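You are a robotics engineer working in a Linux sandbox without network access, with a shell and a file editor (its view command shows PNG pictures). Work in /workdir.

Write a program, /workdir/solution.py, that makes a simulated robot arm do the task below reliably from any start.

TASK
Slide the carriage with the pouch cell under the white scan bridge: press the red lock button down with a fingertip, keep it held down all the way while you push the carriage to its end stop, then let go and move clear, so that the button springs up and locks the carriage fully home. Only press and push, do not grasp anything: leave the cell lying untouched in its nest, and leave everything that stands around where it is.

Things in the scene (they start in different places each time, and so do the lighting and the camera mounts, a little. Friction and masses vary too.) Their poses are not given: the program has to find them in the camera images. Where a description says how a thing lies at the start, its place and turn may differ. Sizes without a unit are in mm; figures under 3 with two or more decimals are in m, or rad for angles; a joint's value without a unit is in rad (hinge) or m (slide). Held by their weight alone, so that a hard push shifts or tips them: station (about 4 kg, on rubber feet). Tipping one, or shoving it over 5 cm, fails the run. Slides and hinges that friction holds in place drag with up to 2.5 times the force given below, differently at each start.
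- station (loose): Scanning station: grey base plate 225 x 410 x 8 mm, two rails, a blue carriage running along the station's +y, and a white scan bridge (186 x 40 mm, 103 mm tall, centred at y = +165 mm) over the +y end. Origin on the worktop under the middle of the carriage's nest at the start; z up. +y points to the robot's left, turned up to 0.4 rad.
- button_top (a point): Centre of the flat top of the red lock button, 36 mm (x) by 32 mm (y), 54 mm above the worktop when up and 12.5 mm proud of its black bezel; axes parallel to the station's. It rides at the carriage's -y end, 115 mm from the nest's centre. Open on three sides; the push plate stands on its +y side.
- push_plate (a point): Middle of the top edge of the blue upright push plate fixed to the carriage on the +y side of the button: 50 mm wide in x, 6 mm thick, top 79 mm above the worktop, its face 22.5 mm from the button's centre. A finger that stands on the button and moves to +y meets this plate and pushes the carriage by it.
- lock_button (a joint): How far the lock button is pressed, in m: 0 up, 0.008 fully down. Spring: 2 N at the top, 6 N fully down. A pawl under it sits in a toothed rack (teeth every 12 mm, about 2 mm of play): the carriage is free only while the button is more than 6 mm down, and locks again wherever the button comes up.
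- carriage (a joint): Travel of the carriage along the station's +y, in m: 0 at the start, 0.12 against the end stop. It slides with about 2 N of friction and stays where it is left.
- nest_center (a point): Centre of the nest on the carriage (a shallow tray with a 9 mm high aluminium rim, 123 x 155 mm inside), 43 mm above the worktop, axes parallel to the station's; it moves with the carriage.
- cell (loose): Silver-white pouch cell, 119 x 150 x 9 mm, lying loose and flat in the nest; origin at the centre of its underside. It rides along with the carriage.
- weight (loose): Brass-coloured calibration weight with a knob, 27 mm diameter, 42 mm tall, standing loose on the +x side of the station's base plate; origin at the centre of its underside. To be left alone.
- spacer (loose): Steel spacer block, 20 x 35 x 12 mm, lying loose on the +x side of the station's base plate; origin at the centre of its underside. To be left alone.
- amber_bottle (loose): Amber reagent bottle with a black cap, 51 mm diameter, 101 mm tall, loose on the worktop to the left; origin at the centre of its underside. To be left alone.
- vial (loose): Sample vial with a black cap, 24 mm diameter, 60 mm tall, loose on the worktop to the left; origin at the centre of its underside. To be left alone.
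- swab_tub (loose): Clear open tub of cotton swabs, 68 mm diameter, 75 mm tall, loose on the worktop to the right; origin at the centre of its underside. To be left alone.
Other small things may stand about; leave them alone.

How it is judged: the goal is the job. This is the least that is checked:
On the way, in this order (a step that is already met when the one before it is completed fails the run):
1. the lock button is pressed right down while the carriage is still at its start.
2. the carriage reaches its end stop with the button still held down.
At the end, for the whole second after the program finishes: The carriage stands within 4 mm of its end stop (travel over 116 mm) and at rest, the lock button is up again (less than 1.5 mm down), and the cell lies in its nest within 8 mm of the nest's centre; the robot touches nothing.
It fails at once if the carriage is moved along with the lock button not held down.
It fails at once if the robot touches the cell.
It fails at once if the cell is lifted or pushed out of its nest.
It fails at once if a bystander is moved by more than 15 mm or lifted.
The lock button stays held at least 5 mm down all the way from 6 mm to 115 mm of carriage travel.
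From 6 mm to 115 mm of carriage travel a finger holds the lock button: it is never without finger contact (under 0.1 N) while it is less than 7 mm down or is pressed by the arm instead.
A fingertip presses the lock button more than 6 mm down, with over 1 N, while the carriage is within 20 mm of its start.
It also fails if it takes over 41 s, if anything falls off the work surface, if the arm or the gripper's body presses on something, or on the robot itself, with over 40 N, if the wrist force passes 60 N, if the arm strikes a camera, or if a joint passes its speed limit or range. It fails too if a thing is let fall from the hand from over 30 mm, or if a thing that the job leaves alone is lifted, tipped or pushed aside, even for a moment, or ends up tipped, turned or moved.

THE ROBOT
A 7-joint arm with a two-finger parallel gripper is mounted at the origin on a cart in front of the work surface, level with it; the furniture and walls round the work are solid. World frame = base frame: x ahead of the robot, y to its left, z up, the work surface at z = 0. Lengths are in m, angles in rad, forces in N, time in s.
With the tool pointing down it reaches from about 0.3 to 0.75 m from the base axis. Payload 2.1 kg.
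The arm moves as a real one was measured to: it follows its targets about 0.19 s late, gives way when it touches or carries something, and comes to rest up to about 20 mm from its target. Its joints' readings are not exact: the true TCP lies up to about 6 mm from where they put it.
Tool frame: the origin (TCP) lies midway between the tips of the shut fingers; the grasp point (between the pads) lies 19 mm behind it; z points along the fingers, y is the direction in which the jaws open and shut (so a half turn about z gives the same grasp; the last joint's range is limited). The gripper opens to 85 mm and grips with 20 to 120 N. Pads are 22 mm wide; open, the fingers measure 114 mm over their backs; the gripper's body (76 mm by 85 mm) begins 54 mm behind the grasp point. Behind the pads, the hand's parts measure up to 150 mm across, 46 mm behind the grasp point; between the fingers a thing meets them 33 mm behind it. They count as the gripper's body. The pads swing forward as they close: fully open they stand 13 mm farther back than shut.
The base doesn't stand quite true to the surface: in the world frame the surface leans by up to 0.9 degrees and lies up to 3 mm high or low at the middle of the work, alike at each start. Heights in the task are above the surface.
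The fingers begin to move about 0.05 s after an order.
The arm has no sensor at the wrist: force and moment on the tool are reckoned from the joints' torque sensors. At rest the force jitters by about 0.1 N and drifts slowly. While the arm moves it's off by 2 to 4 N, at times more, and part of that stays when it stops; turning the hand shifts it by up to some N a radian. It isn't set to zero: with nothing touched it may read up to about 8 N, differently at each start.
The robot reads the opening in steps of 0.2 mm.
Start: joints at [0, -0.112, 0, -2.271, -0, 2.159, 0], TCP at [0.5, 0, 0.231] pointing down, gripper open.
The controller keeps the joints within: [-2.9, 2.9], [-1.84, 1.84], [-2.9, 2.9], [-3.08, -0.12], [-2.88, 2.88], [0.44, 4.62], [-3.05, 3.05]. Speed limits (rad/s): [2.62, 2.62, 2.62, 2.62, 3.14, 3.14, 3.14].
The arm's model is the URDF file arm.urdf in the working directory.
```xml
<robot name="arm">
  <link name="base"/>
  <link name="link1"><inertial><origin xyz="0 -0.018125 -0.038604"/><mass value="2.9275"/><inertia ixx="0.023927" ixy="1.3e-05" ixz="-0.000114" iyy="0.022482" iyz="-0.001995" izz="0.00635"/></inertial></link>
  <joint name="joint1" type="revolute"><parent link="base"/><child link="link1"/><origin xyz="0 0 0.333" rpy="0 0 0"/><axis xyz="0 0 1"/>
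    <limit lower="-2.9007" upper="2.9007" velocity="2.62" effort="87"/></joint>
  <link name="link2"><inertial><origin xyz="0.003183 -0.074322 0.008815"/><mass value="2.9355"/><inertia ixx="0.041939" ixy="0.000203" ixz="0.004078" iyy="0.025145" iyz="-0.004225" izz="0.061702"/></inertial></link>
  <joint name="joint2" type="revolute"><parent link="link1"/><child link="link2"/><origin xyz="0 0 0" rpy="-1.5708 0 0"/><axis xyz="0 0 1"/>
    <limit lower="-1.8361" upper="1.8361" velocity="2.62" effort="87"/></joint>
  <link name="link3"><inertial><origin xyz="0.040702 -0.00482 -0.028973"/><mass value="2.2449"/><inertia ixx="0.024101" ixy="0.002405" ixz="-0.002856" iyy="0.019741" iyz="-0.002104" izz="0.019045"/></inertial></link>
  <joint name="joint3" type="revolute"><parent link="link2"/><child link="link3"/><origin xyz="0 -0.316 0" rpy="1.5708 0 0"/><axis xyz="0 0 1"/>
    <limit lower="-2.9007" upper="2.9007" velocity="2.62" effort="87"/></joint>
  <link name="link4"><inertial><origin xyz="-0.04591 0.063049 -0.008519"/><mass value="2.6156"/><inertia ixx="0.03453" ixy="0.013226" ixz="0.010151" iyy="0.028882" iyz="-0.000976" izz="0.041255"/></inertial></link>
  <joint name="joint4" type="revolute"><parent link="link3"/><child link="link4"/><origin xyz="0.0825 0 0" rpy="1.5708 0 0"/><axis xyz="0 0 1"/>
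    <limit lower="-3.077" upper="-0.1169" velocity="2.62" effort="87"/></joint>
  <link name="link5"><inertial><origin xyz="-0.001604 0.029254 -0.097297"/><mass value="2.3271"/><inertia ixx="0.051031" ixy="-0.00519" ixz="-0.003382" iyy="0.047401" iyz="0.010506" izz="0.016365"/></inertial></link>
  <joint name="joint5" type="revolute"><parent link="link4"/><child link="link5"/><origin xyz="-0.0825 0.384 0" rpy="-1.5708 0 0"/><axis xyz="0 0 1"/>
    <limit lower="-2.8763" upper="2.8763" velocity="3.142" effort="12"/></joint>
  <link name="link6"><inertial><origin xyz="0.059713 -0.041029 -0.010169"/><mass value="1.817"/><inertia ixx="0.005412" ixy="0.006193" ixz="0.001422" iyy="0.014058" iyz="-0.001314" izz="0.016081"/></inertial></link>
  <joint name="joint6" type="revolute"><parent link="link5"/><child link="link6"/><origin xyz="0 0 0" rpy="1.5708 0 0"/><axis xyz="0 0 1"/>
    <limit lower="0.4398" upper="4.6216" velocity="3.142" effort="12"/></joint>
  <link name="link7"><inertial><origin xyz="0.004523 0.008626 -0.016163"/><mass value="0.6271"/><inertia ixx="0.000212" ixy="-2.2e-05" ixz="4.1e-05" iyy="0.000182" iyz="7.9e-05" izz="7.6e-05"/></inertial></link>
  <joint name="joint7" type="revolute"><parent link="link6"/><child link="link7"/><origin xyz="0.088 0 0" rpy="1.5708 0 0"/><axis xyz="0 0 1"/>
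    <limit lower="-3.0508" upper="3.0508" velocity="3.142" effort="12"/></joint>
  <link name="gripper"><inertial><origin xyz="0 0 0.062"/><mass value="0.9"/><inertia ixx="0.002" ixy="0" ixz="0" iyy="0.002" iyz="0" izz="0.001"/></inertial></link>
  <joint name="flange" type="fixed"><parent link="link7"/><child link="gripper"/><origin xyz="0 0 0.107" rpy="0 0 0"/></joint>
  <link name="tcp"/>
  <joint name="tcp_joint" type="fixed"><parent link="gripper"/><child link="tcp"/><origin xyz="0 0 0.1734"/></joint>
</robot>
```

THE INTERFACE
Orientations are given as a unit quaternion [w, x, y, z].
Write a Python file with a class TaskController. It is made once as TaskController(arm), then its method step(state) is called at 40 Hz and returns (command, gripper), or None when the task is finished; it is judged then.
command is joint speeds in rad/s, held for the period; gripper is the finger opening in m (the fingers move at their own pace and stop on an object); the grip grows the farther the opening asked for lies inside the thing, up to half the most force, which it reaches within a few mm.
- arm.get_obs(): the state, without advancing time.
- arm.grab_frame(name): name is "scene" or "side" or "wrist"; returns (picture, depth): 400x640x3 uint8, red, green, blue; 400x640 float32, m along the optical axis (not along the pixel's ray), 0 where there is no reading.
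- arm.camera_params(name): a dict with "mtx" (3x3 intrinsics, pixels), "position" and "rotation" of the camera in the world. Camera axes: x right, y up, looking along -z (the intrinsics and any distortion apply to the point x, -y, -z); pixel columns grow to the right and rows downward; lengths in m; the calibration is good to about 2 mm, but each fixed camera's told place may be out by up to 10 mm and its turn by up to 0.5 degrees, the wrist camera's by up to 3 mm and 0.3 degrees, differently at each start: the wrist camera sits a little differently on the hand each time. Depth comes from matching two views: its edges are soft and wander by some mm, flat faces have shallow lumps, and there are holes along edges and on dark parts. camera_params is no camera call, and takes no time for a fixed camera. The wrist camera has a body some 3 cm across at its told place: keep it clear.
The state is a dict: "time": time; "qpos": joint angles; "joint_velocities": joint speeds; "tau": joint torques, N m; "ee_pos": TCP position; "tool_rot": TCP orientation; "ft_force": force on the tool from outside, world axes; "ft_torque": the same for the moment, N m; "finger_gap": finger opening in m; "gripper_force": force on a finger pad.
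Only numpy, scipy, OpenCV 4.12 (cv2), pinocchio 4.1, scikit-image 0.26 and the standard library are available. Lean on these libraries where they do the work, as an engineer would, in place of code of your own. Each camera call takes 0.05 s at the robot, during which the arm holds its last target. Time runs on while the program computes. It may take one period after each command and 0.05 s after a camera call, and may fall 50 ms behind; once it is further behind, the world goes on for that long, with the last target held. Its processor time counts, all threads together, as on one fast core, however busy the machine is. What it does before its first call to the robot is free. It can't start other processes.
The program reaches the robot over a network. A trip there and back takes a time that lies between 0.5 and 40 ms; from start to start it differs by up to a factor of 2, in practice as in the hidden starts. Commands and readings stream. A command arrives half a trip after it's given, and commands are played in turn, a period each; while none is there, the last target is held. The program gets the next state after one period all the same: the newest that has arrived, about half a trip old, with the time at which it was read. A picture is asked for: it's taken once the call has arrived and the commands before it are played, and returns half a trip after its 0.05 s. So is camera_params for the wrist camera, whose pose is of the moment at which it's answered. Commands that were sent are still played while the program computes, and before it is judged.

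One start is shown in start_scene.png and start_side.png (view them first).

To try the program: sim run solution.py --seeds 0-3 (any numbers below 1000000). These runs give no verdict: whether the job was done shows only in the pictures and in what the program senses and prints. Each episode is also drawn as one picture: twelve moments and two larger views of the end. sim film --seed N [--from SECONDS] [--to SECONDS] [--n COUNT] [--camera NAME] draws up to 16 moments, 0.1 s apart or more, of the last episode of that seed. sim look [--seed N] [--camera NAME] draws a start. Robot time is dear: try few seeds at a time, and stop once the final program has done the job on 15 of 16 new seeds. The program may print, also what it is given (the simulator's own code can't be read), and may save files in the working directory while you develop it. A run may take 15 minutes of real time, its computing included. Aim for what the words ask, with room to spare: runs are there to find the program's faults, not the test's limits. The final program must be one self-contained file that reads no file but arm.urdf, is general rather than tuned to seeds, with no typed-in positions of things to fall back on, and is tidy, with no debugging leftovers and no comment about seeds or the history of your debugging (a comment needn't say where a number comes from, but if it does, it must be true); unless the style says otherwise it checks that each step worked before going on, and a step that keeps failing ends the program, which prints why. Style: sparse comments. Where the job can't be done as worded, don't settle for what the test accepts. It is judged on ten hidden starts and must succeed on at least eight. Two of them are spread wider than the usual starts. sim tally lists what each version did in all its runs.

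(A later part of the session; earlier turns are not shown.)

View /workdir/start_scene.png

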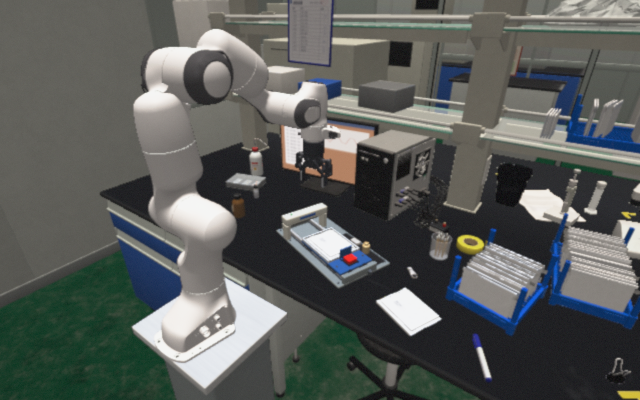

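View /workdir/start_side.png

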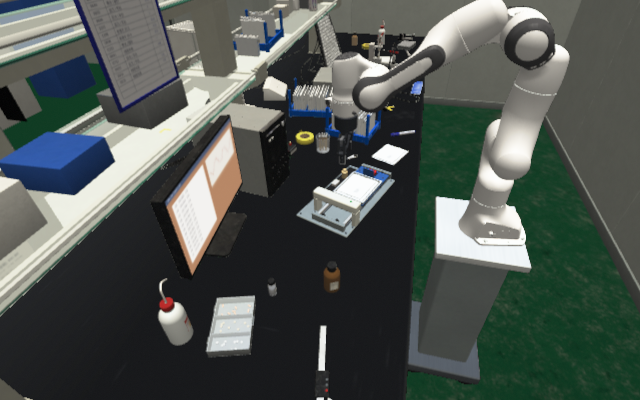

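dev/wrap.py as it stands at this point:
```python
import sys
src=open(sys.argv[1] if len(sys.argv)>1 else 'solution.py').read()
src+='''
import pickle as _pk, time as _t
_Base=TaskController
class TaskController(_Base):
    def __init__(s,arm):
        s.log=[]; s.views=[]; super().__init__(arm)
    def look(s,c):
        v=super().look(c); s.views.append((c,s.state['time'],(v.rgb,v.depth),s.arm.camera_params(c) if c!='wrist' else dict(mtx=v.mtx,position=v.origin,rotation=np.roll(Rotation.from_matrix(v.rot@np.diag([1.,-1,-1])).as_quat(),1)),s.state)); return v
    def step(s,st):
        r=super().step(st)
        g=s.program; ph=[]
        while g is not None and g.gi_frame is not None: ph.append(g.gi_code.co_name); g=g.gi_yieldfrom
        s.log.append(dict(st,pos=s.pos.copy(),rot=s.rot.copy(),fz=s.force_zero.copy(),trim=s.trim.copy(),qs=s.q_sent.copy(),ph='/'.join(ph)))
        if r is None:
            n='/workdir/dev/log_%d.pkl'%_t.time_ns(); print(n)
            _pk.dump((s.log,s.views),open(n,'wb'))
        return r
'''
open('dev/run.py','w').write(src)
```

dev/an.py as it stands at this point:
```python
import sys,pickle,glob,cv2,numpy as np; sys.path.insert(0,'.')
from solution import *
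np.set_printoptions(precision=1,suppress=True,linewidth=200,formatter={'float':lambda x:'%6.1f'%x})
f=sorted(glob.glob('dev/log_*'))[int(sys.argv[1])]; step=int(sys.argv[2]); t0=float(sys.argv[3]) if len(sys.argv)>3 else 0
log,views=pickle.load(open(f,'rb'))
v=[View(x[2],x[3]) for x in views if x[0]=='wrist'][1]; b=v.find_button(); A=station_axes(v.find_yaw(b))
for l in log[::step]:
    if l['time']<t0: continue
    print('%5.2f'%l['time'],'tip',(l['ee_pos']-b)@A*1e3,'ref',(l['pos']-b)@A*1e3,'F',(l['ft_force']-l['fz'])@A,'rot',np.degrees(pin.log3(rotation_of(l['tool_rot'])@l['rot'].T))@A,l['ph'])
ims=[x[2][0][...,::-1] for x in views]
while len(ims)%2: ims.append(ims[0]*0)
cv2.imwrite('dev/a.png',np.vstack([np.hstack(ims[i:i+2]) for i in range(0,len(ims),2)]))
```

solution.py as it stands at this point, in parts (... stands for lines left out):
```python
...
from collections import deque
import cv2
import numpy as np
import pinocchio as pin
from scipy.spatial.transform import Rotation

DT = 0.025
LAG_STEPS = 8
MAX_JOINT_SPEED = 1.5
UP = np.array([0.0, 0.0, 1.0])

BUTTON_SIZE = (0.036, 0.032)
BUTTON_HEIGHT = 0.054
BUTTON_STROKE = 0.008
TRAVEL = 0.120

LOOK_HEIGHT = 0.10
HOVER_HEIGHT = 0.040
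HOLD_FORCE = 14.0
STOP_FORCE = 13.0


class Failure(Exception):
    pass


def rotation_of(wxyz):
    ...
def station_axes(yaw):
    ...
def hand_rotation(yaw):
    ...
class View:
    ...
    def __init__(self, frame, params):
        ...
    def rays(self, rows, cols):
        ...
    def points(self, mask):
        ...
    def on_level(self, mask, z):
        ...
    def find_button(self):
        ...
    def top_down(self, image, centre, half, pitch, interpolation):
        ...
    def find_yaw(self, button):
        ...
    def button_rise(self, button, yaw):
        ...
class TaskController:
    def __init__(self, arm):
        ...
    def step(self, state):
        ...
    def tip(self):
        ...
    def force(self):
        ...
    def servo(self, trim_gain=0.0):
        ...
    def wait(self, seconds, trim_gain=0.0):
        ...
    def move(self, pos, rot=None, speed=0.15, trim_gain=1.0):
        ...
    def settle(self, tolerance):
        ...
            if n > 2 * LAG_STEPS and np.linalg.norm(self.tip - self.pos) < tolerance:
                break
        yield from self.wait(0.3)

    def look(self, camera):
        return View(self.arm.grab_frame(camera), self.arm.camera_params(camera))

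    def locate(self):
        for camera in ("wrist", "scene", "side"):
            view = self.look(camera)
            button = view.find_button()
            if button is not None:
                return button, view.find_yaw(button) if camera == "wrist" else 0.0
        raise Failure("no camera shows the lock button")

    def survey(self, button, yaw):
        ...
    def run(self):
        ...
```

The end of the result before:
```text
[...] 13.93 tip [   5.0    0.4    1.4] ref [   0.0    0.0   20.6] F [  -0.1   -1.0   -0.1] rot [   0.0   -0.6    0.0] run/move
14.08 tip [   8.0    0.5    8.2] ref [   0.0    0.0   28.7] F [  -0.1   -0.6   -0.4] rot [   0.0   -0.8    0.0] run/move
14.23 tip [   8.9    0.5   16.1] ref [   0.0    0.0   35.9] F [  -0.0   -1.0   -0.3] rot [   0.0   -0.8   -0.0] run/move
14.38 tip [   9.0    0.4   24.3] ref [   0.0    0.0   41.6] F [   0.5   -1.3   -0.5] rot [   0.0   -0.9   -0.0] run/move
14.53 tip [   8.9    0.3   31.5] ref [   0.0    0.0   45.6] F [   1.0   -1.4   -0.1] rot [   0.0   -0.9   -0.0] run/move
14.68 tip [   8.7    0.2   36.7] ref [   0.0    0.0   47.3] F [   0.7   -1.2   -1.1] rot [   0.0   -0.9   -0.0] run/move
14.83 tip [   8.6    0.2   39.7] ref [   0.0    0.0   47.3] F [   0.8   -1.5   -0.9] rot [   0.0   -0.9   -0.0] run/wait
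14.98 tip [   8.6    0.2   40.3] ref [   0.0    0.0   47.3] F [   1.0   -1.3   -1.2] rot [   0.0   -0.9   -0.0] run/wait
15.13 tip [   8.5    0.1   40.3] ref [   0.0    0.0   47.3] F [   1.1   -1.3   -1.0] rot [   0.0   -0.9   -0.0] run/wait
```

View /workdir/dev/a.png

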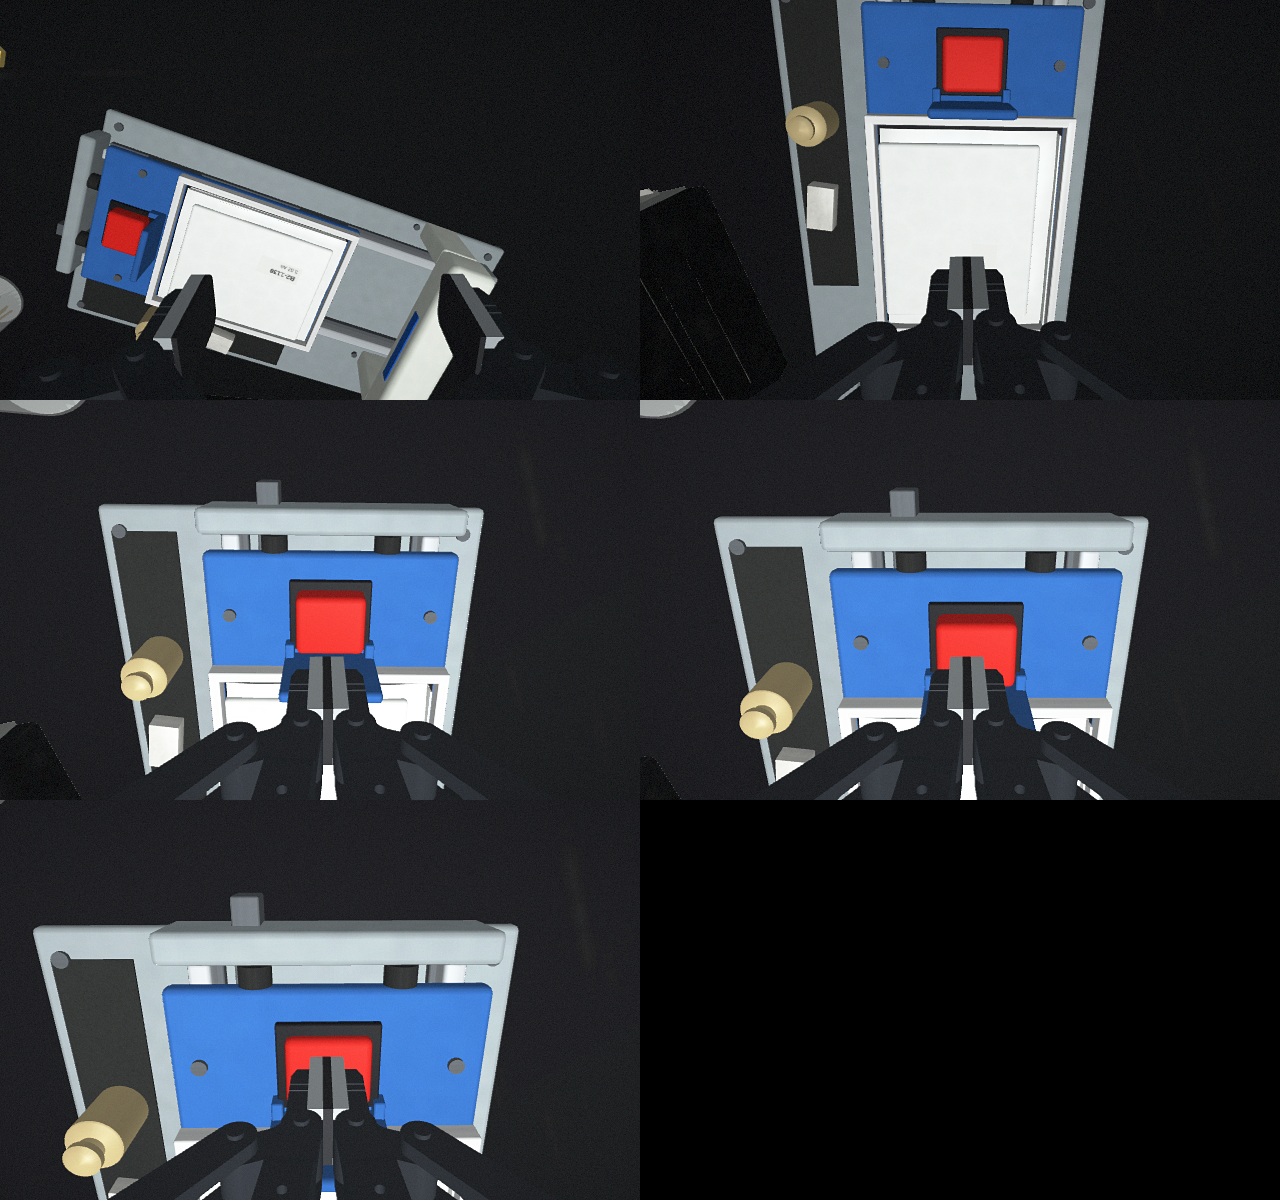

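```bash
cd /workdir; python3 - <<'E'
s=open('solution.py').read()
s=s[:s.index('    def locate(self):')]+'''    def shut_fingers(self):
        for _ in range(round(3.0 / DT)):
            if self.state["finger_gap"] < 0.003:
                return
            yield self.servo()
        raise Failure("the fingers do not shut")

    def locate(self):
        """Rough place and turn of the button; a second round sees what the open fingers hid."""
        for _ in range(2):
            for camera in ("wrist", "scene", "side"):
                view = self.look(camera)
                button = view.find_button()
                if button is not None:
                    return button, view.find_yaw(button) if camera == "wrist" else 0.0
            yield from self.shut_fingers()
        raise Failure("no camera shows the lock button")

    def survey(self, button, yaw):
        """Place, turn and rise of the button, measured from straight above, where its sides do not show."""
        for _ in range(ATTEMPTS):
            yield from self.move(button + station_axes(yaw) @ LOOK_OFFSET, hand_rotation(yaw))
            yield from self.settle(0.006)
            view = self.look("wrist")
            found = view.find_button()
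            if found is None:
                continue
            found_yaw = view.find_yaw(found)
            rise = view.button_rise(found, found_yaw)
            centred = np.linalg.norm(found - button) < 0.02 and abs(found_yaw - yaw) < 0.15
            button, yaw = found, found_yaw
            if centred and rise is not None:
                return button, yaw, rise
        raise Failure("the wrist camera gets no good view of the lock button")

    def approach(self, button, yaw):
        """Come down beside the push plate to just over the button; True if the fingers are lined up."""
        yield from self.shut_fingers()
        for height, speed in ((HOVER_HEIGHT, 0.10), (0.012, 0.03)):
            yield from self.move(button + height * UP, hand_rotation(yaw), speed)
            yield from self.settle(0.002)
            if np.linalg.norm(self.tip - self.pos) > 0.005:
                return False
        return True

    def press(self, button):
        """Press until the hold force is reached; True if the button has bottomed out."""
        self.force_zero = np.mean(self.forces, axis=0)
        while self.force[2] < HOLD_FORCE - 2.0:
            if self.pos[2] < button[2] - MAX_PRESS:
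                return False
            self.pos = self.pos - 0.015 * DT * UP
            yield self.servo()
        bottom = self.tip[2]
        yield from self.wait(0.4)
        return abs(self.tip[2] - bottom) < 0.001 and abs(button[2] - BUTTON_STROKE - bottom) < 0.008

    def push(self, button, along, distance):
        """Hold the button down and advance until the carriage stands still against a firm push."""
        start = self.tip
        travels = deque(maxlen=12)
        speed = 0.0
        for _ in range(round(12.0 / DT)):
            travel = (self.tip - start) @ along
            travels.append(travel)
            thrust, hold = self.force @ along, self.force[2]
            stalled = len(travels) == travels.maxlen and travel - travels[0] < 0.0005
            lead = (self.pos - self.tip) @ along
            if (stalled and thrust > STOP_FORCE) or thrust > MAX_THRUST or lead > MAX_LEAD:
                return
            if travel > distance + 0.02:
                return
            wanted = 0.035 if travel < distance - 0.02 else 0.012
            if hold < MIN_HOLD_FORCE:
                wanted = 0.0
            speed += np.clip(wanted - speed, -0.1 * DT, 0.05 * DT)
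            self.pos = self.pos + (speed * along + 0.001 * (hold - HOLD_FORCE) * UP) * DT
            self.pos[2] = max(self.pos[2], button[2] - MAX_PRESS)
            yield self.servo()

    def release(self, button, along):
        """Ease the push, so that the fingers do not spring forward, then lift straight off."""
        lead = (self.pos - self.tip) @ along
        yield from self.move(self.pos - max(lead - RELEASE_LEAD, 0.0) * along, speed=0.03, trim_gain=0.0)
        for height, speed in ((0.015, 0.035), (LOOK_OFFSET[2], 0.12)):
            above = np.r_[self.pos[:2], max(button[2] + height, self.pos[2])]
            yield from self.move(above, speed=speed, trim_gain=0.0)

    def run(self):
        button, yaw = yield from self.locate()
        button, yaw, rest_rise = yield from self.survey(button, yaw)
        origin, along = button, station_axes(yaw)[:, 1]
        travel = 0.0
        for _ in range(ATTEMPTS):
            if not (yield from self.approach(button, yaw)):
                problem = "the fingers do not line up over the button"
            elif not (yield from self.press(button)):
                problem = "the button does not go right down"
            else:
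                problem = None
                yield from self.push(button, along, TRAVEL - travel)
            expected = origin + along * np.clip((self.tip - origin) @ along, 0.0, TRAVEL)
            yield from self.release(button, along)
            button, _, rise = yield from self.survey(expected, yaw)
            travel, sunk = (button - origin) @ along, rest_rise - rise
            status = f"carriage at {travel * 1000:.1f} mm, button {sunk * 1000:.1f} mm down"
            if travel > TRAVEL - 0.004 and sunk < 0.0015:
                print(f"Done: {status}")
                return
            print(f"Not home: {problem or status}")
        raise Failure("the carriage is not locked home")
'''
s=s.replace('''BUTTON_SIZE = (0.036, 0.032)
''','').replace('''LOOK_HEIGHT = 0.10
HOVER_HEIGHT = 0.040
HOLD_FORCE = 14.0
STOP_FORCE = 13.0
''','''LOOK_OFFSET = np.array([0.0, 0.075, 0.10])
HOVER_HEIGHT = 0.042
MAX_PRESS = 0.055
MAX_LEAD = 0.060
RELEASE_LEAD = 0.006
HOLD_FORCE = 16.0
MIN_HOLD_FORCE = 10.0
STOP_FORCE = 11.0
MAX_THRUST = 20.0
ATTEMPTS = 3
''')
open('solution.py','w').write(s)
E
python3 dev/wrap.py; sim run dev/run.py --seeds 1; python3 dev/an.py -1 6 3
```

```text
seed 1: ran (28.96 s, 0.06 s of it while the program computed)
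  peaks (forces smoothed over 0.04 s; joint_speed as a share of its limit): {'wrist_N': 30.81, 'joint_speed': 0.34}
  printed:
    Done: carriage at 120.2 mm, button -0.1 mm down
    /workdir/dev/log_1799213201969964275.pkl
seed 1 drawn, picture: /workdir/pics/film_4_1.png
1 run
 3.08 tip [  -6.0   74.4   98.0] ref [  -7.9   73.0   99.4] F [  -0.3    3.9   -1.0] rot [   0.2    0.1    0.9] run/survey/settle
 3.23 tip [  -5.8   74.5   98.1] ref [  -7.9   73.0   99.4] F [  -0.1    3.8   -1.2] rot [   0.1    0.1    0.9] run/survey/settle/wait
 3.38 tip [  -5.7   74.3   98.0] ref [  -7.9   73.0   99.4] F [  -0.3    4.1   -1.1] rot [   0.1    0.1    0.9] run/survey/settle/wait
 3.61 tip [  -5.8   74.1   98.0] ref [  -7.5   69.4   96.5] F [  -0.1    4.3   -1.1] rot [   0.1    0.1    0.9] run/approach/move
 3.76 tip [  -5.8   72.9   98.0] ref [  -6.2   57.5   87.2] F [   0.3    5.1   -1.7] rot [  -0.0    0.0    0.8] run/approach/move
 3.91 tip [  -5.9   65.8   94.8] ref [  -4.4   40.9   74.2] F [   0.6    5.9    0.0] rot [  -0.2   -0.1    0.6] run/approach/move
 4.06 tip [  -6.3   51.8   84.8] ref [  -2.5   23.4   60.4] F [   0.8    5.3   -0.4] rot [  -0.4   -0.2    0.5] run/approach/move
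 4.21 tip [  -5.8   33.9   70.0] ref [  -0.9    8.8   48.9] F [   1.0    4.0   -1.1] rot [  -0.6   -0.1    0.5] run/approach/move
 4.36 tip [  -4.6   15.4   54.7] ref [  -0.1    0.6   42.5] F [   0.5    4.7   -1.2] rot [  -0.6    0.1    0.5] run/approach/move
 4.51 tip [  -3.0    1.7   42.7] ref [   0.0    0.0   42.0] F [   0.4    2.8   -1.5] rot [  -0.6    0.3    0.4] run/approach/settle
 4.66 tip [  -0.8   -3.5   37.4] ref [   0.0    0.0   42.0] F [   0.0    3.1   -1.1] rot [  -0.6    0.4    0.3] run/approach/settle
 4.81 tip [   1.3   -4.4   38.0] ref [   0.0    0.0   42.0] F [   0.2    3.8   -1.0] rot [  -0.7    0.3    0.3] run/approach/settle
 4.96 tip [   2.8   -4.7   39.2] ref [   0.0    0.0   42.0] F [  -0.2    3.1   -1.1] rot [  -0.7    0.1    0.3] run/approach/settle
 5.11 tip [   3.2   -4.3   39.4] ref [   0.0    0.0   42.0] F [  -0.0    2.9   -0.9] rot [  -0.5    0.0    0.1] run/approach/settle
 5.26 tip [   3.4   -3.7   39.4] ref [   0.0    0.0   42.0] F [   0.1    3.1   -0.6] rot [  -0.4   -0.0    0.1] run/approach/settle
 5.41 tip [   3.7   -3.0   39.4] ref [   0.0    0.0   42.0] F [   0.1    2.6   -0.5] rot [  -0.3   -0.1    0.0] run/approach/settle
 5.56 tip [   3.9   -2.3   39.4] ref [   0.0    0.0   42.0] F [   0.3    2.5   -0.4] rot [  -0.2   -0.1   -0.0] run/approach/settle
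 5.71 tip [   4.1   -1.9   39.4] ref [   0.0    0.0   42.0] F [   0.1    2.5   -0.4] rot [  -0.1   -0.2   -0.0] run/approach/settle
 5.86 tip [   4.3   -1.8   39.9] ref [   0.0    0.0   42.0] F [   0.0    2.4   -0.6] rot [  -0.1   -0.2   -0.0] run/approach/settle
 6.01 tip [   4.7   -1.8   40.7] ref [   0.0    0.0   42.0] F [  -0.3    2.9   -0.7] rot [  -0.1   -0.3   -0.0] run/approach/settle
 6.16 tip [   5.0   -1.9   41.6] ref [   0.0    0.0   42.0] F [  -0.0    2.9   -0.9] rot [  -0.1   -0.4   -0.0] run/approach/settle
 6.31 tip [   5.0   -1.9   42.1] ref [   0.0    0.0   42.0] F [  -0.2    3.1   -0.7] rot [  -0.2   -0.4    0.0] run/approach/settle
 6.46 tip [   4.1   -1.5   42.0] ref [   0.0    0.0   42.0] F [  -0.1    3.3   -0.7] rot [  -0.1   -0.3   -0.0] run/approach/settle/wait
 6.61 tip [   2.8   -1.0   41.8] ref [   0.0    0.0   42.0] F [   0.9    3.1   -0.6] rot [  -0.1   -0.3    0.0] run/approach/settle/wait
 6.76 tip [   2.3   -0.8   41.9] ref [   0.0    0.0   41.8] F [   1.0    3.2   -0.3] rot [  -0.1   -0.2    0.0] run/approach/move
 6.91 tip [   2.2   -0.7   42.0] ref [   0.0    0.0   38.9] F [   1.1    3.0   -0.3] rot [  -0.1   -0.2    0.0] run/approach/move
 7.06 tip [   1.3   -0.4   41.2] ref [   0.0    0.0   33.5] F [   1.6    2.8   -0.2] rot [  -0.0   -0.1    0.0] run/approach/move
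 7.21 tip [  -1.0    0.5   39.1] ref [   0.0    0.0   27.0] F [   1.1    2.6    0.4] rot [   0.1    0.1    0.0] run/approach/move
 7.36 tip [  -4.5    1.9   36.1] ref [   0.0    0.0   20.5] F [   0.8    2.6    0.9] rot [   0.2    0.5    0.0] run/approach/move
 7.51 tip [  -6.4    2.7   31.7] ref [   0.0    0.0   15.1] F [   0.3    3.0    1.2] rot [   0.3    0.7    0.0] run/approach/move
 7.66 tip [  -6.3    2.6   25.2] ref [   0.0    0.0   12.2] F [   0.3    2.9    0.9] rot [   0.3    0.6    0.0] run/approach/move
 7.81 tip [  -5.8    2.4   18.5] ref [   0.0    0.0   12.0] F [   1.3    2.8    1.1] rot [   0.2    0.6    0.0] run/approach/settle
 7.96 tip [  -5.2    2.2   14.3] ref [   0.0    0.0   12.0] F [   1.1    2.3    0.8] rot [   0.2    0.5    0.0] run/approach/settle
 8.11 tip [  -4.4    1.9   12.9] ref [   0.0    0.0   12.0] F [   1.0    2.4    1.2] rot [   0.2    0.3    0.0] run/approach/settle
 8.26 tip [  -3.7    1.6   12.7] ref [   0.0    0.0   12.0] F [   0.8    2.6    1.2] rot [   0.1    0.2    0.0] run/approach/settle
 8.41 tip [  -3.1    1.4   12.7] ref [   0.0    0.0   12.0] F [   0.7    2.8    1.1] rot [   0.1    0.1    0.0] run/approach/settle
 8.56 tip [  -2.9    1.3   12.5] ref [   0.0    0.0   12.0] F [   0.5    2.6    1.1] rot [   0.0    0.0   -0.0] run/approach/settle
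 8.71 tip [  -2.7    1.3   12.2] ref [   0.0    0.0   12.0] F [   0.5    2.6    1.2] rot [   0.0    0.0    0.0] run/approach/settle
 8.86 tip [  -2.6    1.2   11.9] ref [   0.0    0.0   12.0] F [   0.4    2.9    1.2] rot [   0.0   -0.0    0.0] run/approach/settle
 9.01 tip [  -1.9    0.9   11.9] ref [   0.0    0.0   12.0] F [   0.3    2.9    1.0] rot [   0.0   -0.0   -0.0] run/approach/settle
 9.16 tip [  -0.9    0.6   11.9] ref [   0.0    0.0   12.0] F [   0.3    2.6    1.0] rot [  -0.0   -0.1   -0.0] run/approach/settle/wait
 9.31 tip [  -0.4    0.4   11.8] ref [   0.0    0.0   12.0] F [   0.3    3.0    0.8] rot [  -0.0   -0.1   -0.0] run/approach/settle/wait
 9.46 tip [  -0.3    0.3   11.7] ref [   0.0    0.0    9.7] F [  -0.0   -0.2   -0.2] rot [  -0.0   -0.1   -0.0] run/press
 9.61 tip [  -0.5    0.4   11.0] ref [   0.0    0.0    7.5] F [   0.2    0.0    0.5] rot [   0.0   -0.1   -0.0] run/press
 9.76 tip [  -0.6    0.5    9.1] ref [   0.0    0.0    5.2] F [   0.4    0.0    0.8] rot [   0.0   -0.0   -0.0] run/press
 9.91 tip [  -0.6    0.5    6.5] ref [   0.0    0.0    3.0] F [   0.0    0.0    0.6] rot [   0.0   -0.0   -0.0] run/press
10.06 tip [  -0.6    0.5    4.0] ref [   0.0    0.0    0.7] F [   0.3   -0.1    0.3] rot [   0.0   -0.0   -0.0] run/press
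10.21 tip [  -0.6    0.5    1.7] ref [   0.0    0.0   -1.5] F [   0.6   -0.4    0.5] rot [   0.0   -0.0   -0.0] run/press
10.36 tip [  -0.6    0.4   -0.4] ref [   0.0    0.0   -3.8] F [   0.6   -0.4    0.3] rot [   0.0   -0.0   -0.0] run/press
10.51 tip [  -0.6    0.5   -2.2] ref [   0.0    0.0   -6.0] F [   0.6   -0.1    2.5] rot [   0.0   -0.0   -0.0] run/press
10.66 tip [  -0.6    0.5   -2.4] ref [   0.0    0.0   -8.3] F [   0.2    0.2    2.8] rot [   0.0   -0.0   -0.0] run/press
10.81 tip [  -0.6    0.5   -3.3] ref [   0.0    0.0  -10.5] F [   0.0    0.0    3.1] rot [   0.0   -0.0   -0.0] run/press
10.96 tip [  -0.6    0.5   -4.9] ref [   0.0    0.0  -12.8] F [   0.3    0.4    3.7] rot [   0.0   -0.0   -0.0] run/press
11.11 tip [  -0.5    0.5   -6.2] ref [   0.0    0.0  -15.0] F [   0.3    0.6    4.2] rot [   0.0   -0.0   -0.0] run/press
11.26 tip [  -0.5    0.5   -7.3] ref [   0.0    0.0  -17.3] F [  -0.1    0.4    4.7] rot [   0.0   -0.0   -0.0] run/press
11.41 tip [  -0.6    0.5   -8.6] ref [   0.0    0.0  -19.5] F [  -0.2    0.4    5.1] rot [   0.1   -0.0   -0.0] run/press
11.56 tip [  -0.6    0.5   -9.8] ref [   0.0    0.0  -21.8] F [  -0.5    0.5    6.4] rot [   0.1   -0.0   -0.0] run/press
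11.71 tip [  -0.5    0.6   -9.9] ref [   0.0    0.0  -24.0] F [  -1.9    0.9    8.8] rot [   0.1   -0.0   -0.0] run/press
11.86 tip [  -0.5    0.5   -9.9] ref [   0.0    0.0  -26.3] F [  -2.0    1.0    9.1] rot [   0.1   -0.0   -0.0] run/press
12.01 tip [  -0.5    0.5  -10.0] ref [   0.0    0.0  -28.5] F [  -2.1    0.8   10.3] rot [   0.1   -0.0   -0.0] run/press
12.16 tip [  -0.5    0.5  -10.0] ref [   0.0    0.0  -30.8] F [  -2.4    1.1   11.7] rot [   0.1   -0.0   -0.0] run/press
12.31 tip [  -0.5    0.5  -10.1] ref [   0.0    0.0  -33.0] F [  -3.0    1.4   13.0] rot [   0.1   -0.0   -0.0] run/press
12.46 tip [  -0.5    0.5  -10.1] ref [   0.0    0.0  -34.9] F [  -3.7    1.4   14.4] rot [   0.1   -0.0   -0.0] run/press/wait
12.61 tip [  -0.6    0.5  -10.2] ref [   0.0    0.0  -34.9] F [  -3.8    1.7   15.4] rot [   0.1   -0.0   -0.0] run/press/wait
12.76 tip [  -0.5    0.5  -10.2] ref [   0.0    0.0  -34.9] F [  -3.8    1.8   15.3] rot [   0.1   -0.0   -0.0] run/press/wait
12.91 tip [  -0.5    0.6  -10.2] ref [   0.0    0.2  -34.9] F [  -3.9    1.6   15.2] rot [   0.1   -0.0   -0.0] run/push
13.06 tip [  -0.6    0.5  -10.2] ref [   0.0    1.4  -35.0] F [  -4.0    1.5   15.3] rot [   0.1   -0.0   -0.0] run/push
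13.21 tip [  -0.5    0.5  -10.2] ref [   0.0    3.8  -35.1] F [  -4.0    1.5   15.6] rot [   0.1   -0.0   -0.0] run/push
13.36 tip [  -0.5    0.6  -10.2] ref [  -0.0    7.2  -35.2] F [  -4.3    0.3   15.5] rot [   0.1   -0.0   -0.0] run/push
13.51 tip [  -0.5    0.7  -10.2] ref [   0.0   11.8  -35.3] F [  -4.9   -1.1   15.6] rot [   0.1   -0.0   -0.0] run/push
13.66 tip [  -0.4    0.9  -10.2] ref [  -0.0   17.1  -35.3] F [  -5.9   -3.1   16.4] rot [   0.1   -0.0   -0.0] run/push
13.81 tip [  -0.3    1.1  -10.3] ref [  -0.0   22.3  -35.2] F [  -7.2   -5.1   18.0] rot [   0.0   -0.1    0.0] run/push
13.96 tip [  -0.3    1.8  -10.3] ref [  -0.0   27.6  -34.8] F [  -8.4   -5.8   19.3] rot [   0.0   -0.1    0.1] run/push
14.11 tip [  -0.2    5.2  -10.3] ref [  -0.0   32.8  -34.3] F [  -8.2   -6.4   18.8] rot [   0.1   -0.0    0.4] run/push
14.26 tip [  -0.0   10.5  -10.3] ref [  -0.0   38.1  -33.9] F [  -8.0   -6.3   18.3] rot [   0.1    0.0    0.8] run/push
14.41 tip [   0.2   16.2  -10.2] ref [  -0.0   43.3  -33.6] F [  -8.5   -5.5   17.7] rot [   0.1    0.0    0.9] run/push
14.56 tip [   0.4   21.7  -10.2] ref [  -0.0   48.6  -33.4] F [  -8.3   -5.4   17.2] rot [   0.1    0.0    1.0] run/push
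14.71 tip [   0.5   27.0  -10.1] ref [  -0.0   53.8  -33.3] F [  -7.9   -5.5   17.3] rot [   0.1    0.0    1.0] run/push
14.86 tip [   0.7   32.2  -10.1] ref [  -0.0   59.1  -33.1] F [  -7.9   -5.4   17.2] rot [   0.1    0.0    0.9] run/push
15.01 tip [   0.9   37.5  -10.0] ref [  -0.0   64.3  -32.9] F [  -8.3   -5.9   17.2] rot [   0.1    0.0    0.9] run/push
15.16 tip [   1.0   42.8  -10.0] ref [  -0.0   69.6  -32.7] F [  -8.6   -5.9   17.3] rot [   0.1    0.0    0.9] run/push
15.31 tip [   1.2   48.1  -10.0] ref [  -0.0   74.8  -32.6] F [  -8.3   -5.7   16.4] rot [   0.1    0.1    0.9] run/push
15.46 tip [   1.4   53.4   -9.9] ref [  -0.0   80.1  -32.5] F [  -8.0   -6.4   17.0] rot [   0.1    0.0    0.9] run/push
15.61 tip [   1.5   58.7   -9.9] ref [  -0.0   85.3  -32.4] F [  -8.2   -6.2   16.3] rot [   0.1    0.0    0.9] run/push
15.76 tip [   1.7   64.0   -9.8] ref [  -0.0   90.6  -32.3] F [  -8.2   -5.6   16.3] rot [   0.1    0.0    0.9] run/push
15.91 tip [   1.9   69.3   -9.8] ref [  -0.0   95.8  -32.3] F [  -8.6   -5.1   16.0] rot [   0.1    0.0    0.9] run/push
16.06 tip [   2.1   74.6   -9.8] ref [  -0.0  101.1  -32.2] F [  -9.2   -6.0   16.6] rot [   0.1    0.0    0.9] run/push
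16.21 tip [   2.2   79.9   -9.7] ref [  -0.0  106.3  -32.1] F [  -9.1   -6.1   16.9] rot [   0.1    0.0    0.9] run/push
16.36 tip [   2.4   85.3   -9.7] ref [  -0.0  111.6  -32.0] F [  -8.7   -5.9   16.8] rot [   0.1    0.0    0.9] run/push
16.51 tip [   2.5   90.6   -9.6] ref [  -0.0  116.8  -31.8] F [  -8.8   -6.1   16.8] rot [   0.1    0.0    0.8] run/push
16.66 tip [   2.7   96.1   -9.6] ref [  -0.0  122.1  -31.7] F [  -8.4   -5.4   17.2] rot [   0.1    0.0    0.8] run/push
16.81 tip [   2.9  101.6   -9.6] ref [  -0.0  127.1  -31.5] F [  -8.7   -5.7   17.2] rot [   0.1    0.0    0.8] run/push
16.96 tip [   3.1  107.1   -9.5] ref [  -0.0  130.3  -31.3] F [  -8.3   -5.6   17.0] rot [   0.1    0.0    0.8] run/push
17.11 tip [   3.2  111.8   -9.5] ref [  -0.0  132.1  -31.2] F [  -8.2   -5.4   17.1] rot [   0.1    0.0    0.9] run/push
17.26 tip [   3.3  114.6   -9.5] ref [  -0.0  133.9  -31.0] F [  -8.1   -5.1   17.0] rot [   0.2    0.0    0.9] run/push
17.41 tip [   3.4  116.1   -9.4] ref [  -0.0  135.7  -30.9] F [  -7.8   -5.2   16.6] rot [   0.1    0.0    0.9] run/push
17.56 tip [   3.4  117.6   -9.4] ref [  -0.0  137.5  -30.8] F [  -7.8   -5.3   16.7] rot [   0.1    0.0    0.9] run/push
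17.71 tip [   3.5  119.4   -9.4] ref [  -0.0  139.3  -30.7] F [  -7.6   -5.1   16.3] rot [   0.1    0.0    0.9] run/push
17.86 tip [   3.5  121.4   -9.4] ref [  -0.0  141.1  -30.6] F [  -7.1   -4.7   16.9] rot [   0.1    0.0    0.9] run/push
18.01 tip [   3.5  121.5   -9.4] ref [  -0.0  142.9  -30.5] F [  -7.4   -6.4   16.7] rot [   0.1   -0.0    0.8] run/push
18.16 tip [   3.5  121.6   -9.4] ref [  -0.0  144.7  -30.4] F [  -7.5   -7.4   16.5] rot [   0.1   -0.0    0.8] run/push
18.31 tip [   3.5  121.7   -9.4] ref [  -0.0  146.5  -30.3] F [  -7.5   -8.5   16.5] rot [   0.1   -0.1    0.7] run/push
18.46 tip [   3.5  121.7   -9.4] ref [  -0.0  148.3  -30.2] F [  -7.7   -9.4   16.6] rot [   0.1   -0.1    0.7] run/push
18.61 tip [   3.6  121.8   -9.4] ref [  -0.0  150.1  -30.2] F [  -7.5  -10.1   16.2] rot [   0.1   -0.1    0.6] run/push
18.76 tip [   3.5  121.8   -9.4] ref [  -0.0  151.9  -30.1] F [  -7.7  -11.3   16.2] rot [   0.0   -0.1    0.6] run/push
18.91 tip [   3.6  121.9   -9.4] ref [  -0.0  153.7  -30.1] F [  -7.6  -12.0   16.1] rot [  -0.0   -0.1    0.6] run/push
19.06 tip [   3.6  121.9   -9.4] ref [  -0.0  155.5  -30.1] F [  -7.7  -12.6   16.1] rot [  -0.1   -0.2    0.6] run/push
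19.21 tip [   3.6  122.0   -9.4] ref [  -0.0  157.3  -30.0] F [  -7.7  -13.3   16.0] rot [  -0.2   -0.2    0.6] run/push
19.36 tip [   3.6  122.0   -9.3] ref [  -0.0  159.1  -30.0] F [  -7.7  -14.1   16.0] rot [  -0.3   -0.2    0.5] run/push
19.51 tip [   3.6  122.1   -9.3] ref [  -0.0  160.9  -30.0] F [  -7.6  -15.0   16.1] rot [  -0.4   -0.2    0.5] run/push
19.66 tip [   3.6  122.2   -9.4] ref [  -0.0  162.7  -30.0] F [  -7.9  -15.7   16.1] rot [  -0.5   -0.2    0.5] run/push
19.81 tip [   4.3  123.8   -9.3] ref [  -0.0  164.5  -30.1] F [  -6.8  -15.0   14.4] rot [  -0.5   -0.3    0.6] run/push
19.96 tip [   5.8  127.9   -9.3] ref [  -0.0  166.3  -30.4] F [  -5.7  -14.2   13.4] rot [  -0.6   -0.5    0.7] run/push
20.11 tip [   7.0  131.7   -9.3] ref [  -0.0  168.1  -30.8] F [  -4.8  -12.8   12.3] rot [  -0.6   -0.7    0.8] run/push
20.26 tip [   7.3  132.5   -9.3] ref [  -0.0  169.9  -31.3] F [  -6.0  -14.5   13.7] rot [  -0.6   -0.7    0.7] run/push
20.41 tip [   7.3  132.5   -9.3] ref [  -0.0  171.7  -31.6] F [  -5.9  -15.5   14.0] rot [  -0.6   -0.7    0.7] run/push
20.56 tip [   7.2  132.6   -9.4] ref [  -0.0  173.5  -31.9] F [  -6.6  -16.5   14.3] rot [  -0.6   -0.7    0.7] run/push
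20.71 tip [   7.3  132.6   -9.3] ref [  -0.0  175.3  -32.1] F [  -6.6  -17.3   14.9] rot [  -0.7   -0.7    0.6] run/push
20.86 tip [   7.2  132.7   -9.3] ref [  -0.0  177.1  -32.2] F [  -7.1  -18.2   15.3] rot [  -0.7   -0.7    0.6] run/push
21.01 tip [   7.3  132.7   -9.3] ref [  -0.0  178.9  -32.3] F [  -7.4  -18.8   15.7] rot [  -0.8   -0.7    0.5] run/push
21.16 tip [   7.3  132.7   -9.3] ref [  -0.0  180.7  -32.3] F [  -7.7  -19.7   16.2] rot [  -0.8   -0.7    0.5] run/push
21.31 tip [   7.3  132.7   -9.3] ref [  -0.0  182.5  -32.2] F [  -7.7  -20.5   16.2] rot [  -0.9   -0.7    0.5] run/push
21.46 tip [   7.3  132.8   -9.3] ref [  -0.0  184.3  -32.2] F [  -7.8  -20.9   16.2] rot [  -1.0   -0.7    0.5] run/push
21.61 tip [   7.3  132.8   -9.3] ref [  -0.0  186.1  -32.2] F [  -7.8  -21.9   16.4] rot [  -1.0   -0.7    0.4] run/push
21.76 tip [   7.3  132.8   -9.3] ref [  -0.0  187.9  -32.2] F [  -7.8  -22.4   16.3] rot [  -1.1   -0.7    0.4] run/push
21.91 tip [   7.3  132.8   -9.3] ref [  -0.0  189.7  -32.1] F [  -7.9  -23.4   16.0] rot [  -1.2   -0.7    0.4] run/push
22.06 tip [   7.3  132.9   -9.3] ref [  -0.0  191.5  -32.1] F [  -8.1  -24.0   15.9] rot [  -1.2   -0.7    0.3] run/push
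22.21 tip [   7.3  132.9   -9.2] ref [  -0.0  193.0  -32.1] F [  -7.9  -24.9   16.0] rot [  -1.3   -0.7    0.3] run/release/move
22.36 tip [   7.3  132.9   -9.2] ref [  -0.0  191.6  -32.1] F [  -7.9  -25.3   16.2] rot [  -1.4   -0.7    0.3] run/release/move
22.51 tip [   7.3  132.8   -9.2] ref [  -0.0  188.4  -32.1] F [  -7.9  -24.4   16.0] rot [  -1.4   -0.7    0.2] run/release/move
22.66 tip [   7.3  132.7   -9.2] ref [  -0.0  183.7  -32.1] F [  -7.6  -23.0   16.1] rot [  -1.4   -0.7    0.2] run/release/move
22.81 tip [   7.2  132.6   -9.2] ref [  -0.0  178.0  -32.1] F [  -7.2  -21.0   16.0] rot [  -1.4   -0.7    0.2] run/release/move
22.96 tip [   7.2  132.5   -9.2] ref [  -0.0  171.6  -32.1] F [  -7.0  -18.7   15.8] rot [  -1.4   -0.7    0.2] run/release/move
23.11 tip [   7.2  132.3   -9.2] ref [  -0.0  164.8  -32.1] F [  -6.4  -16.2   15.7] rot [  -1.4   -0.7    0.2] run/release/move
23.26 tip [   7.2  132.1   -9.2] ref [  -0.0  158.2  -32.1] F [  -5.8  -13.4   15.3] rot [  -1.4   -0.7    0.2] run/release/move
23.41 tip [   7.1  132.0   -9.2] ref [  -0.0  151.9  -32.1] F [  -5.6  -10.5   15.1] rot [  -1.4   -0.7    0.1] run/release/move
23.56 tip [   7.1  131.9   -9.2] ref [  -0.0  146.5  -32.1] F [  -4.9   -7.6   14.3] rot [  -1.2   -0.7   -0.1] run/release/move
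23.71 tip [   7.1  131.8   -9.2] ref [  -0.0  142.3  -32.1] F [  -3.5   -5.5   12.6] rot [  -1.1   -0.8   -0.1] run/release/move
23.86 tip [   7.1  131.7   -9.2] ref [  -0.0  139.6  -32.1] F [  -3.0   -3.7   12.0] rot [  -0.9   -0.8   -0.1] run/release/move
24.01 tip [   7.1  131.7   -9.2] ref [  -0.0  138.9  -32.1] F [  -2.8   -2.9   12.2] rot [  -0.8   -0.8   -0.0] run/release/move
24.16 tip [   7.1  131.7   -9.2] ref [  -0.0  138.9  -29.9] F [  -3.0   -2.8   12.3] rot [  -0.7   -0.8   -0.0] run/release/move
24.31 tip [   7.1  131.6   -9.2] ref [  -0.0  138.9  -25.2] F [  -2.9   -2.8   12.3] rot [  -0.7   -0.8   -0.0] run/release/move
24.46 tip [   7.1  131.6   -9.2] ref [  -0.0  138.9  -18.7] F [  -2.9   -2.8   11.4] rot [  -0.7   -0.8   -0.0] run/release/move
24.61 tip [   7.2  131.6   -9.0] ref [  -0.0  138.9  -11.2] F [  -2.3   -2.9    8.0] rot [  -0.7   -0.8   -0.0] run/release/move
24.76 tip [   7.3  131.6   -8.8] ref [  -0.0  138.9   -3.4] F [  -2.1   -2.8    4.0] rot [  -0.7   -0.9   -0.0] run/release/move
24.91 tip [   7.5  131.5   -7.6] ref [  -0.0  138.9    3.9] F [  -3.5   -2.7    2.9] rot [  -0.7   -0.9   -0.0] run/release/move
25.06 tip [   7.6  131.6   -3.7] ref [  -0.0  138.9    9.9] F [  -2.2   -1.9    0.1] rot [  -0.7   -0.9   -0.1] run/release/move
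25.21 tip [   8.4  131.7    0.1] ref [  -0.0  138.9   13.9] F [   0.3   -2.4   -3.9] rot [  -0.7   -1.1   -0.1] run/release/move
25.36 tip [   8.7  131.7    0.6] ref [  -0.0  138.9   15.3] F [   0.4   -2.1   -4.5] rot [  -0.7   -1.1   -0.1] run/release/move
25.51 tip [   8.9  131.7    1.5] ref [  -0.0  138.9   28.3] F [   1.0   -2.1   -4.7] rot [  -0.7   -1.2   -0.1] run/release/move
25.66 tip [   8.9  131.7    5.8] ref [  -0.0  138.9   53.0] F [   1.1   -2.4   -5.8] rot [  -0.7   -1.1   -0.1] run/release/move
25.81 tip [   9.6  131.6   21.9] ref [  -0.0  138.9   79.3] F [   1.1   -1.0   -4.8] rot [  -0.6   -0.9   -0.1] run/release/move
25.96 tip [  12.5  135.3   51.9] ref [  -0.0  138.9   97.3] F [   2.2   -0.4   -2.7] rot [  -0.4   -1.0    0.0] run/release/move
26.11 tip [  13.2  137.9   82.4] ref [  -0.0  141.3  100.0] F [   0.9   -0.9   -2.4] rot [  -0.3   -1.4    0.2] run/survey/move
26.26 tip [  12.0  138.6   98.3] ref [  -0.0  156.6  100.0] F [   1.0   -0.2   -2.4] rot [  -0.2   -1.7    0.2] run/survey/move
26.41 tip [  11.2  145.7   99.9] ref [  -0.0  177.2  100.0] F [   0.4   -2.1   -2.3] rot [  -0.0   -1.5    0.7] run/survey/move
26.56 tip [  10.9  163.3   98.2] ref [  -0.0  192.6  100.0] F [   0.4   -1.9   -2.3] rot [   0.3   -1.1    1.3] run/survey/move
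26.71 tip [  10.7  185.8   96.6] ref [   0.0  195.0  100.0] F [   0.7   -0.5   -1.1] rot [   0.5   -0.9    1.4] run/survey/settle
26.86 tip [   9.6  199.1   95.5] ref [   0.0  195.0  100.0] F [   1.0   -0.7   -1.0] rot [   0.6   -0.6    1.3] run/survey/settle
27.01 tip [   7.3  200.1   95.6] ref [   0.0  195.0  100.0] F [   1.4   -0.7   -2.0] rot [   0.6   -0.3    1.0] run/survey/settle
27.16 tip [   4.8  199.1   97.0] ref [   0.0  195.0  100.0] F [   1.7   -0.8   -2.3] rot [   0.6   -0.2    0.6] run/survey/settle
27.31 tip [   2.6  197.8   98.7] ref [   0.0  195.0  100.0] F [   1.5   -0.5   -2.9] rot [   0.6   -0.1    0.2] run/survey/settle/wait
27.46 tip [   1.2  196.9   99.9] ref [   0.0  195.0  100.0] F [   1.4   -0.2   -2.8] rot [   0.5   -0.1    0.1] run/survey/settle/wait
```

```bash
cd /workdir; python3 - <<'E'
s=open('solution.py').read()
a=s.index('    def push('); b=s.index('    def release(')
s=s[:a]+'''    def push(self, button, along, distance):
        """Hold the button down and advance until the carriage stands still against a firm push."""
        start, across = self.tip, np.cross(along, UP)
        travels = deque(maxlen=12)
        speed = 0.0
        for _ in range(round(10.0 / DT)):
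            travel = (self.tip - start) @ along
            travels.append(travel)
            side, thrust, hold = self.force @ across, -self.force @ along, self.force[2]
            stalled = len(travels) == travels.maxlen and travel - travels[0] < 0.0005
            at_stop = stalled and thrust > STOP_FORCE and travel > distance - 0.008
            blocked = thrust > MAX_THRUST or (self.pos - self.tip) @ along > MAX_LEAD
            if at_stop or blocked or travel > distance + 0.02:
                return
            wanted = 0.035 if travel < distance - 0.015 else 0.014
            if hold < MIN_HOLD_FORCE:
                wanted = 0.0
            speed += np.clip(wanted - speed, -0.1 * DT, 0.07 * DT)
            give = ADMITTANCE * ((hold - HOLD_FORCE) * UP + 0.5 * side * across)
            self.pos = self.pos + (speed * along + give) * DT
            self.pos[2] = max(self.pos[2], button[2] - MAX_PRESS)
            yield self.servo()

'''+s[b:]
s=s.replace('RELEASE_LEAD = 0.006','RELEASE_LEAD = 0.008').replace('STOP_FORCE = 11.0','STOP_FORCE = 12.0').replace('ATTEMPTS = 3\n','ADMITTANCE = 0.001\nATTEMPTS = 3\nLAST_START = 26.0\n')
s=s.replace('''for height, speed in ((HOVER_HEIGHT, 0.10), (0.012, 0.03)):
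            yield from self.move(button + height * UP, hand_rotation(yaw), speed)
            yield from self.settle(0.002)
            if np.linalg.norm(self.tip - self.pos) > 0.005:
''','''for height, speed, tolerance in ((HOVER_HEIGHT, 0.10, 0.004), (0.012, 0.03, 0.0025)):
            yield from self.move(button + height * UP, hand_rotation(yaw), speed)
            yield from self.settle(tolerance)
            if np.linalg.norm(self.tip - self.pos) > tolerance + 0.004:
''').replace('- bottom) < 0.008','- bottom) < 0.010')
s=s.replace('''            print(f"Not home: {problem or status}")
''','''            print(f"Not home: {problem or status}")
            if self.state["time"] > LAST_START:
                raise Failure("no time is left for another attempt")
''')
open('solution.py','w').write(s)
E
cat > dev/sum.py <<'E'
import sys,pickle,glob,cv2,numpy as np; sys.path.insert(0,'.')
from solution import *
np.set_printoptions(linewidth=220,formatter={'float':lambda x:'%.1f'%x})
ims=[]
for f in sorted(glob.glob('dev/log_*'))[-int(sys.argv[1]):]:
    log,views=pickle.load(open(f,'rb'))
    tp=[l['time'] for l in log if 'press' in l['ph']][0]
    x=[x for x in views if x[1]<tp][-1]; v=View(x[2],x[3]); b=v.find_button(); yaw=v.find_yaw(b); A=station_axes(yaw)
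    g=lambda k:[l for l in log if k in l['ph']]
    P=lambda L:np.array([(l['ee_pos']-b)@A*1e3 for l in L]); F=lambda L:np.array([(l['ft_force']-l['fz'])@A for l in L])
    p,fo=P(g('push')),F(g('push')); r=P(g('release')); low=r[r[:,2]<p[-1,2]+10]; ap=P(g('approach')+g('press')); ap=ap[ap[:,2]<30]
    print(f[-10:-4],'b',b*1e3,'yaw %.2f'%yaw,'nv',len(views),'appr y max %.1f'%ap[:,1].max(),'start',p[0],'end',p[-1],'Fz %.1f..%.1f'%(fo[:,2].min(),fo[:,2].max()),'Fx %.1f'%abs(fo[:,0]).max(),'slide %.1f stop %.1f'%(-np.median(fo[:,1]),-F(g('release'))[:,1].min()),'rel dy %.1f %.1f'%(low[:,1].min()-p[-1,1],low[:,1].max()-p[-1,1]),'T %.1f'%log[-1]['time'])
    ims.append(np.hstack([cv2.resize(i[2][0][...,::-1],(400,250),interpolation=cv2.INTER_AREA) for i in (x,views[-1])]))
while len(ims)%2: ims.append(ims[0]*0)
cv2.imwrite('dev/a.png',np.vstack([np.hstack(ims[i:i+2]) for i in range(0,len(ims),2)]))
E
python3 dev/wrap.py; sim run dev/run.py --seeds 2-5; python3 dev/sum.py 4
```

View /workdir/dev/a.png

```text
seed 2: ran (21.3 s, 0.05 s of it while the program computed)
  peaks (forces smoothed over 0.04 s; joint_speed as a share of its limit): {'wrist_N': 22.76, 'joint_speed': 0.37}
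  printed:
    Done: carriage at 120.6 mm, button 0.0 mm down
    /workdir/dev/log_1799213259878617916.pkl
seed 3: ran (22.71 s, 0.05 s of it while the program computed)
  peaks (forces smoothed over 0.04 s; joint_speed as a share of its limit): {'wrist_N': 21.08, 'joint_speed': 0.37}
  printed:
    Done: carriage at 120.2 mm, button -0.0 mm down
    /workdir/dev/log_1799213261967629989.pkl
seed 4: ran (21.69 s, 0.06 s of it while the program computed)
  peaks (forces smoothed over 0.04 s; joint_speed as a share of its limit): {'wrist_N': 22.98, 'joint_speed': 0.44}
  printed:
    Done: carriage at 120.5 mm, button -0.1 mm down
    /workdir/dev/log_1799213259078633904.pkl
seed 5: ran (21.47 s)
  peaks (forces smoothed over 0.04 s; joint_speed as a share of its limit): {'wrist_N': 19.91, 'joint_speed': 0.38}
  printed:
    Done: carriage at 120.5 mm, button 0.1 mm down
    /workdir/dev/log_1799213260619319309.pkl
seed 2 drawn, picture: /workdir/pics/film_8_2.png
seed 3 drawn, picture: /workdir/pics/film_8_3.png
seed 4 drawn, picture: /workdir/pics/film_8_4.png
seed 5 drawn, picture: /workdir/pics/film_8_5.png
4 run
633904 b [534.6 -211.4 52.2] yaw -0.31 nv 3 appr y max 1.9 start [-1.2 0.3 -7.4] end [2.3 121.7 -6.9] Fz 12.3..19.8 Fx 9.2 slide 4.0 stop 13.0 rel dy -0.7 0.1 T 20.2
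617916 b [516.9 -95.0 54.7] yaw -0.30 nv 3 appr y max 0.5 start [-1.2 0.4 -9.2] end [2.4 121.5 -8.6] Fz 13.4..17.3 Fx 5.9 slide 4.6 stop 12.8 rel dy -0.3 3.5 T 19.9
319309 b [545.0 -110.5 54.2] yaw -0.15 nv 3 appr y max 1.8 start [-1.1 0.8 -8.8] end [2.2 122.1 -8.2] Fz 12.4..18.3 Fx 8.3 slide 5.4 stop 12.8 rel dy -0.5 0.9 T 20.1
629989 b [539.3 -93.4 56.2] yaw 0.09 nv 3 appr y max 2.1 start [-1.5 1.4 -10.6] end [1.9 122.7 -10.0] Fz 15.3..19.6 Fx 8.2 slide 5.6 stop 12.9 rel dy -0.5 0.1 T 21.3
```

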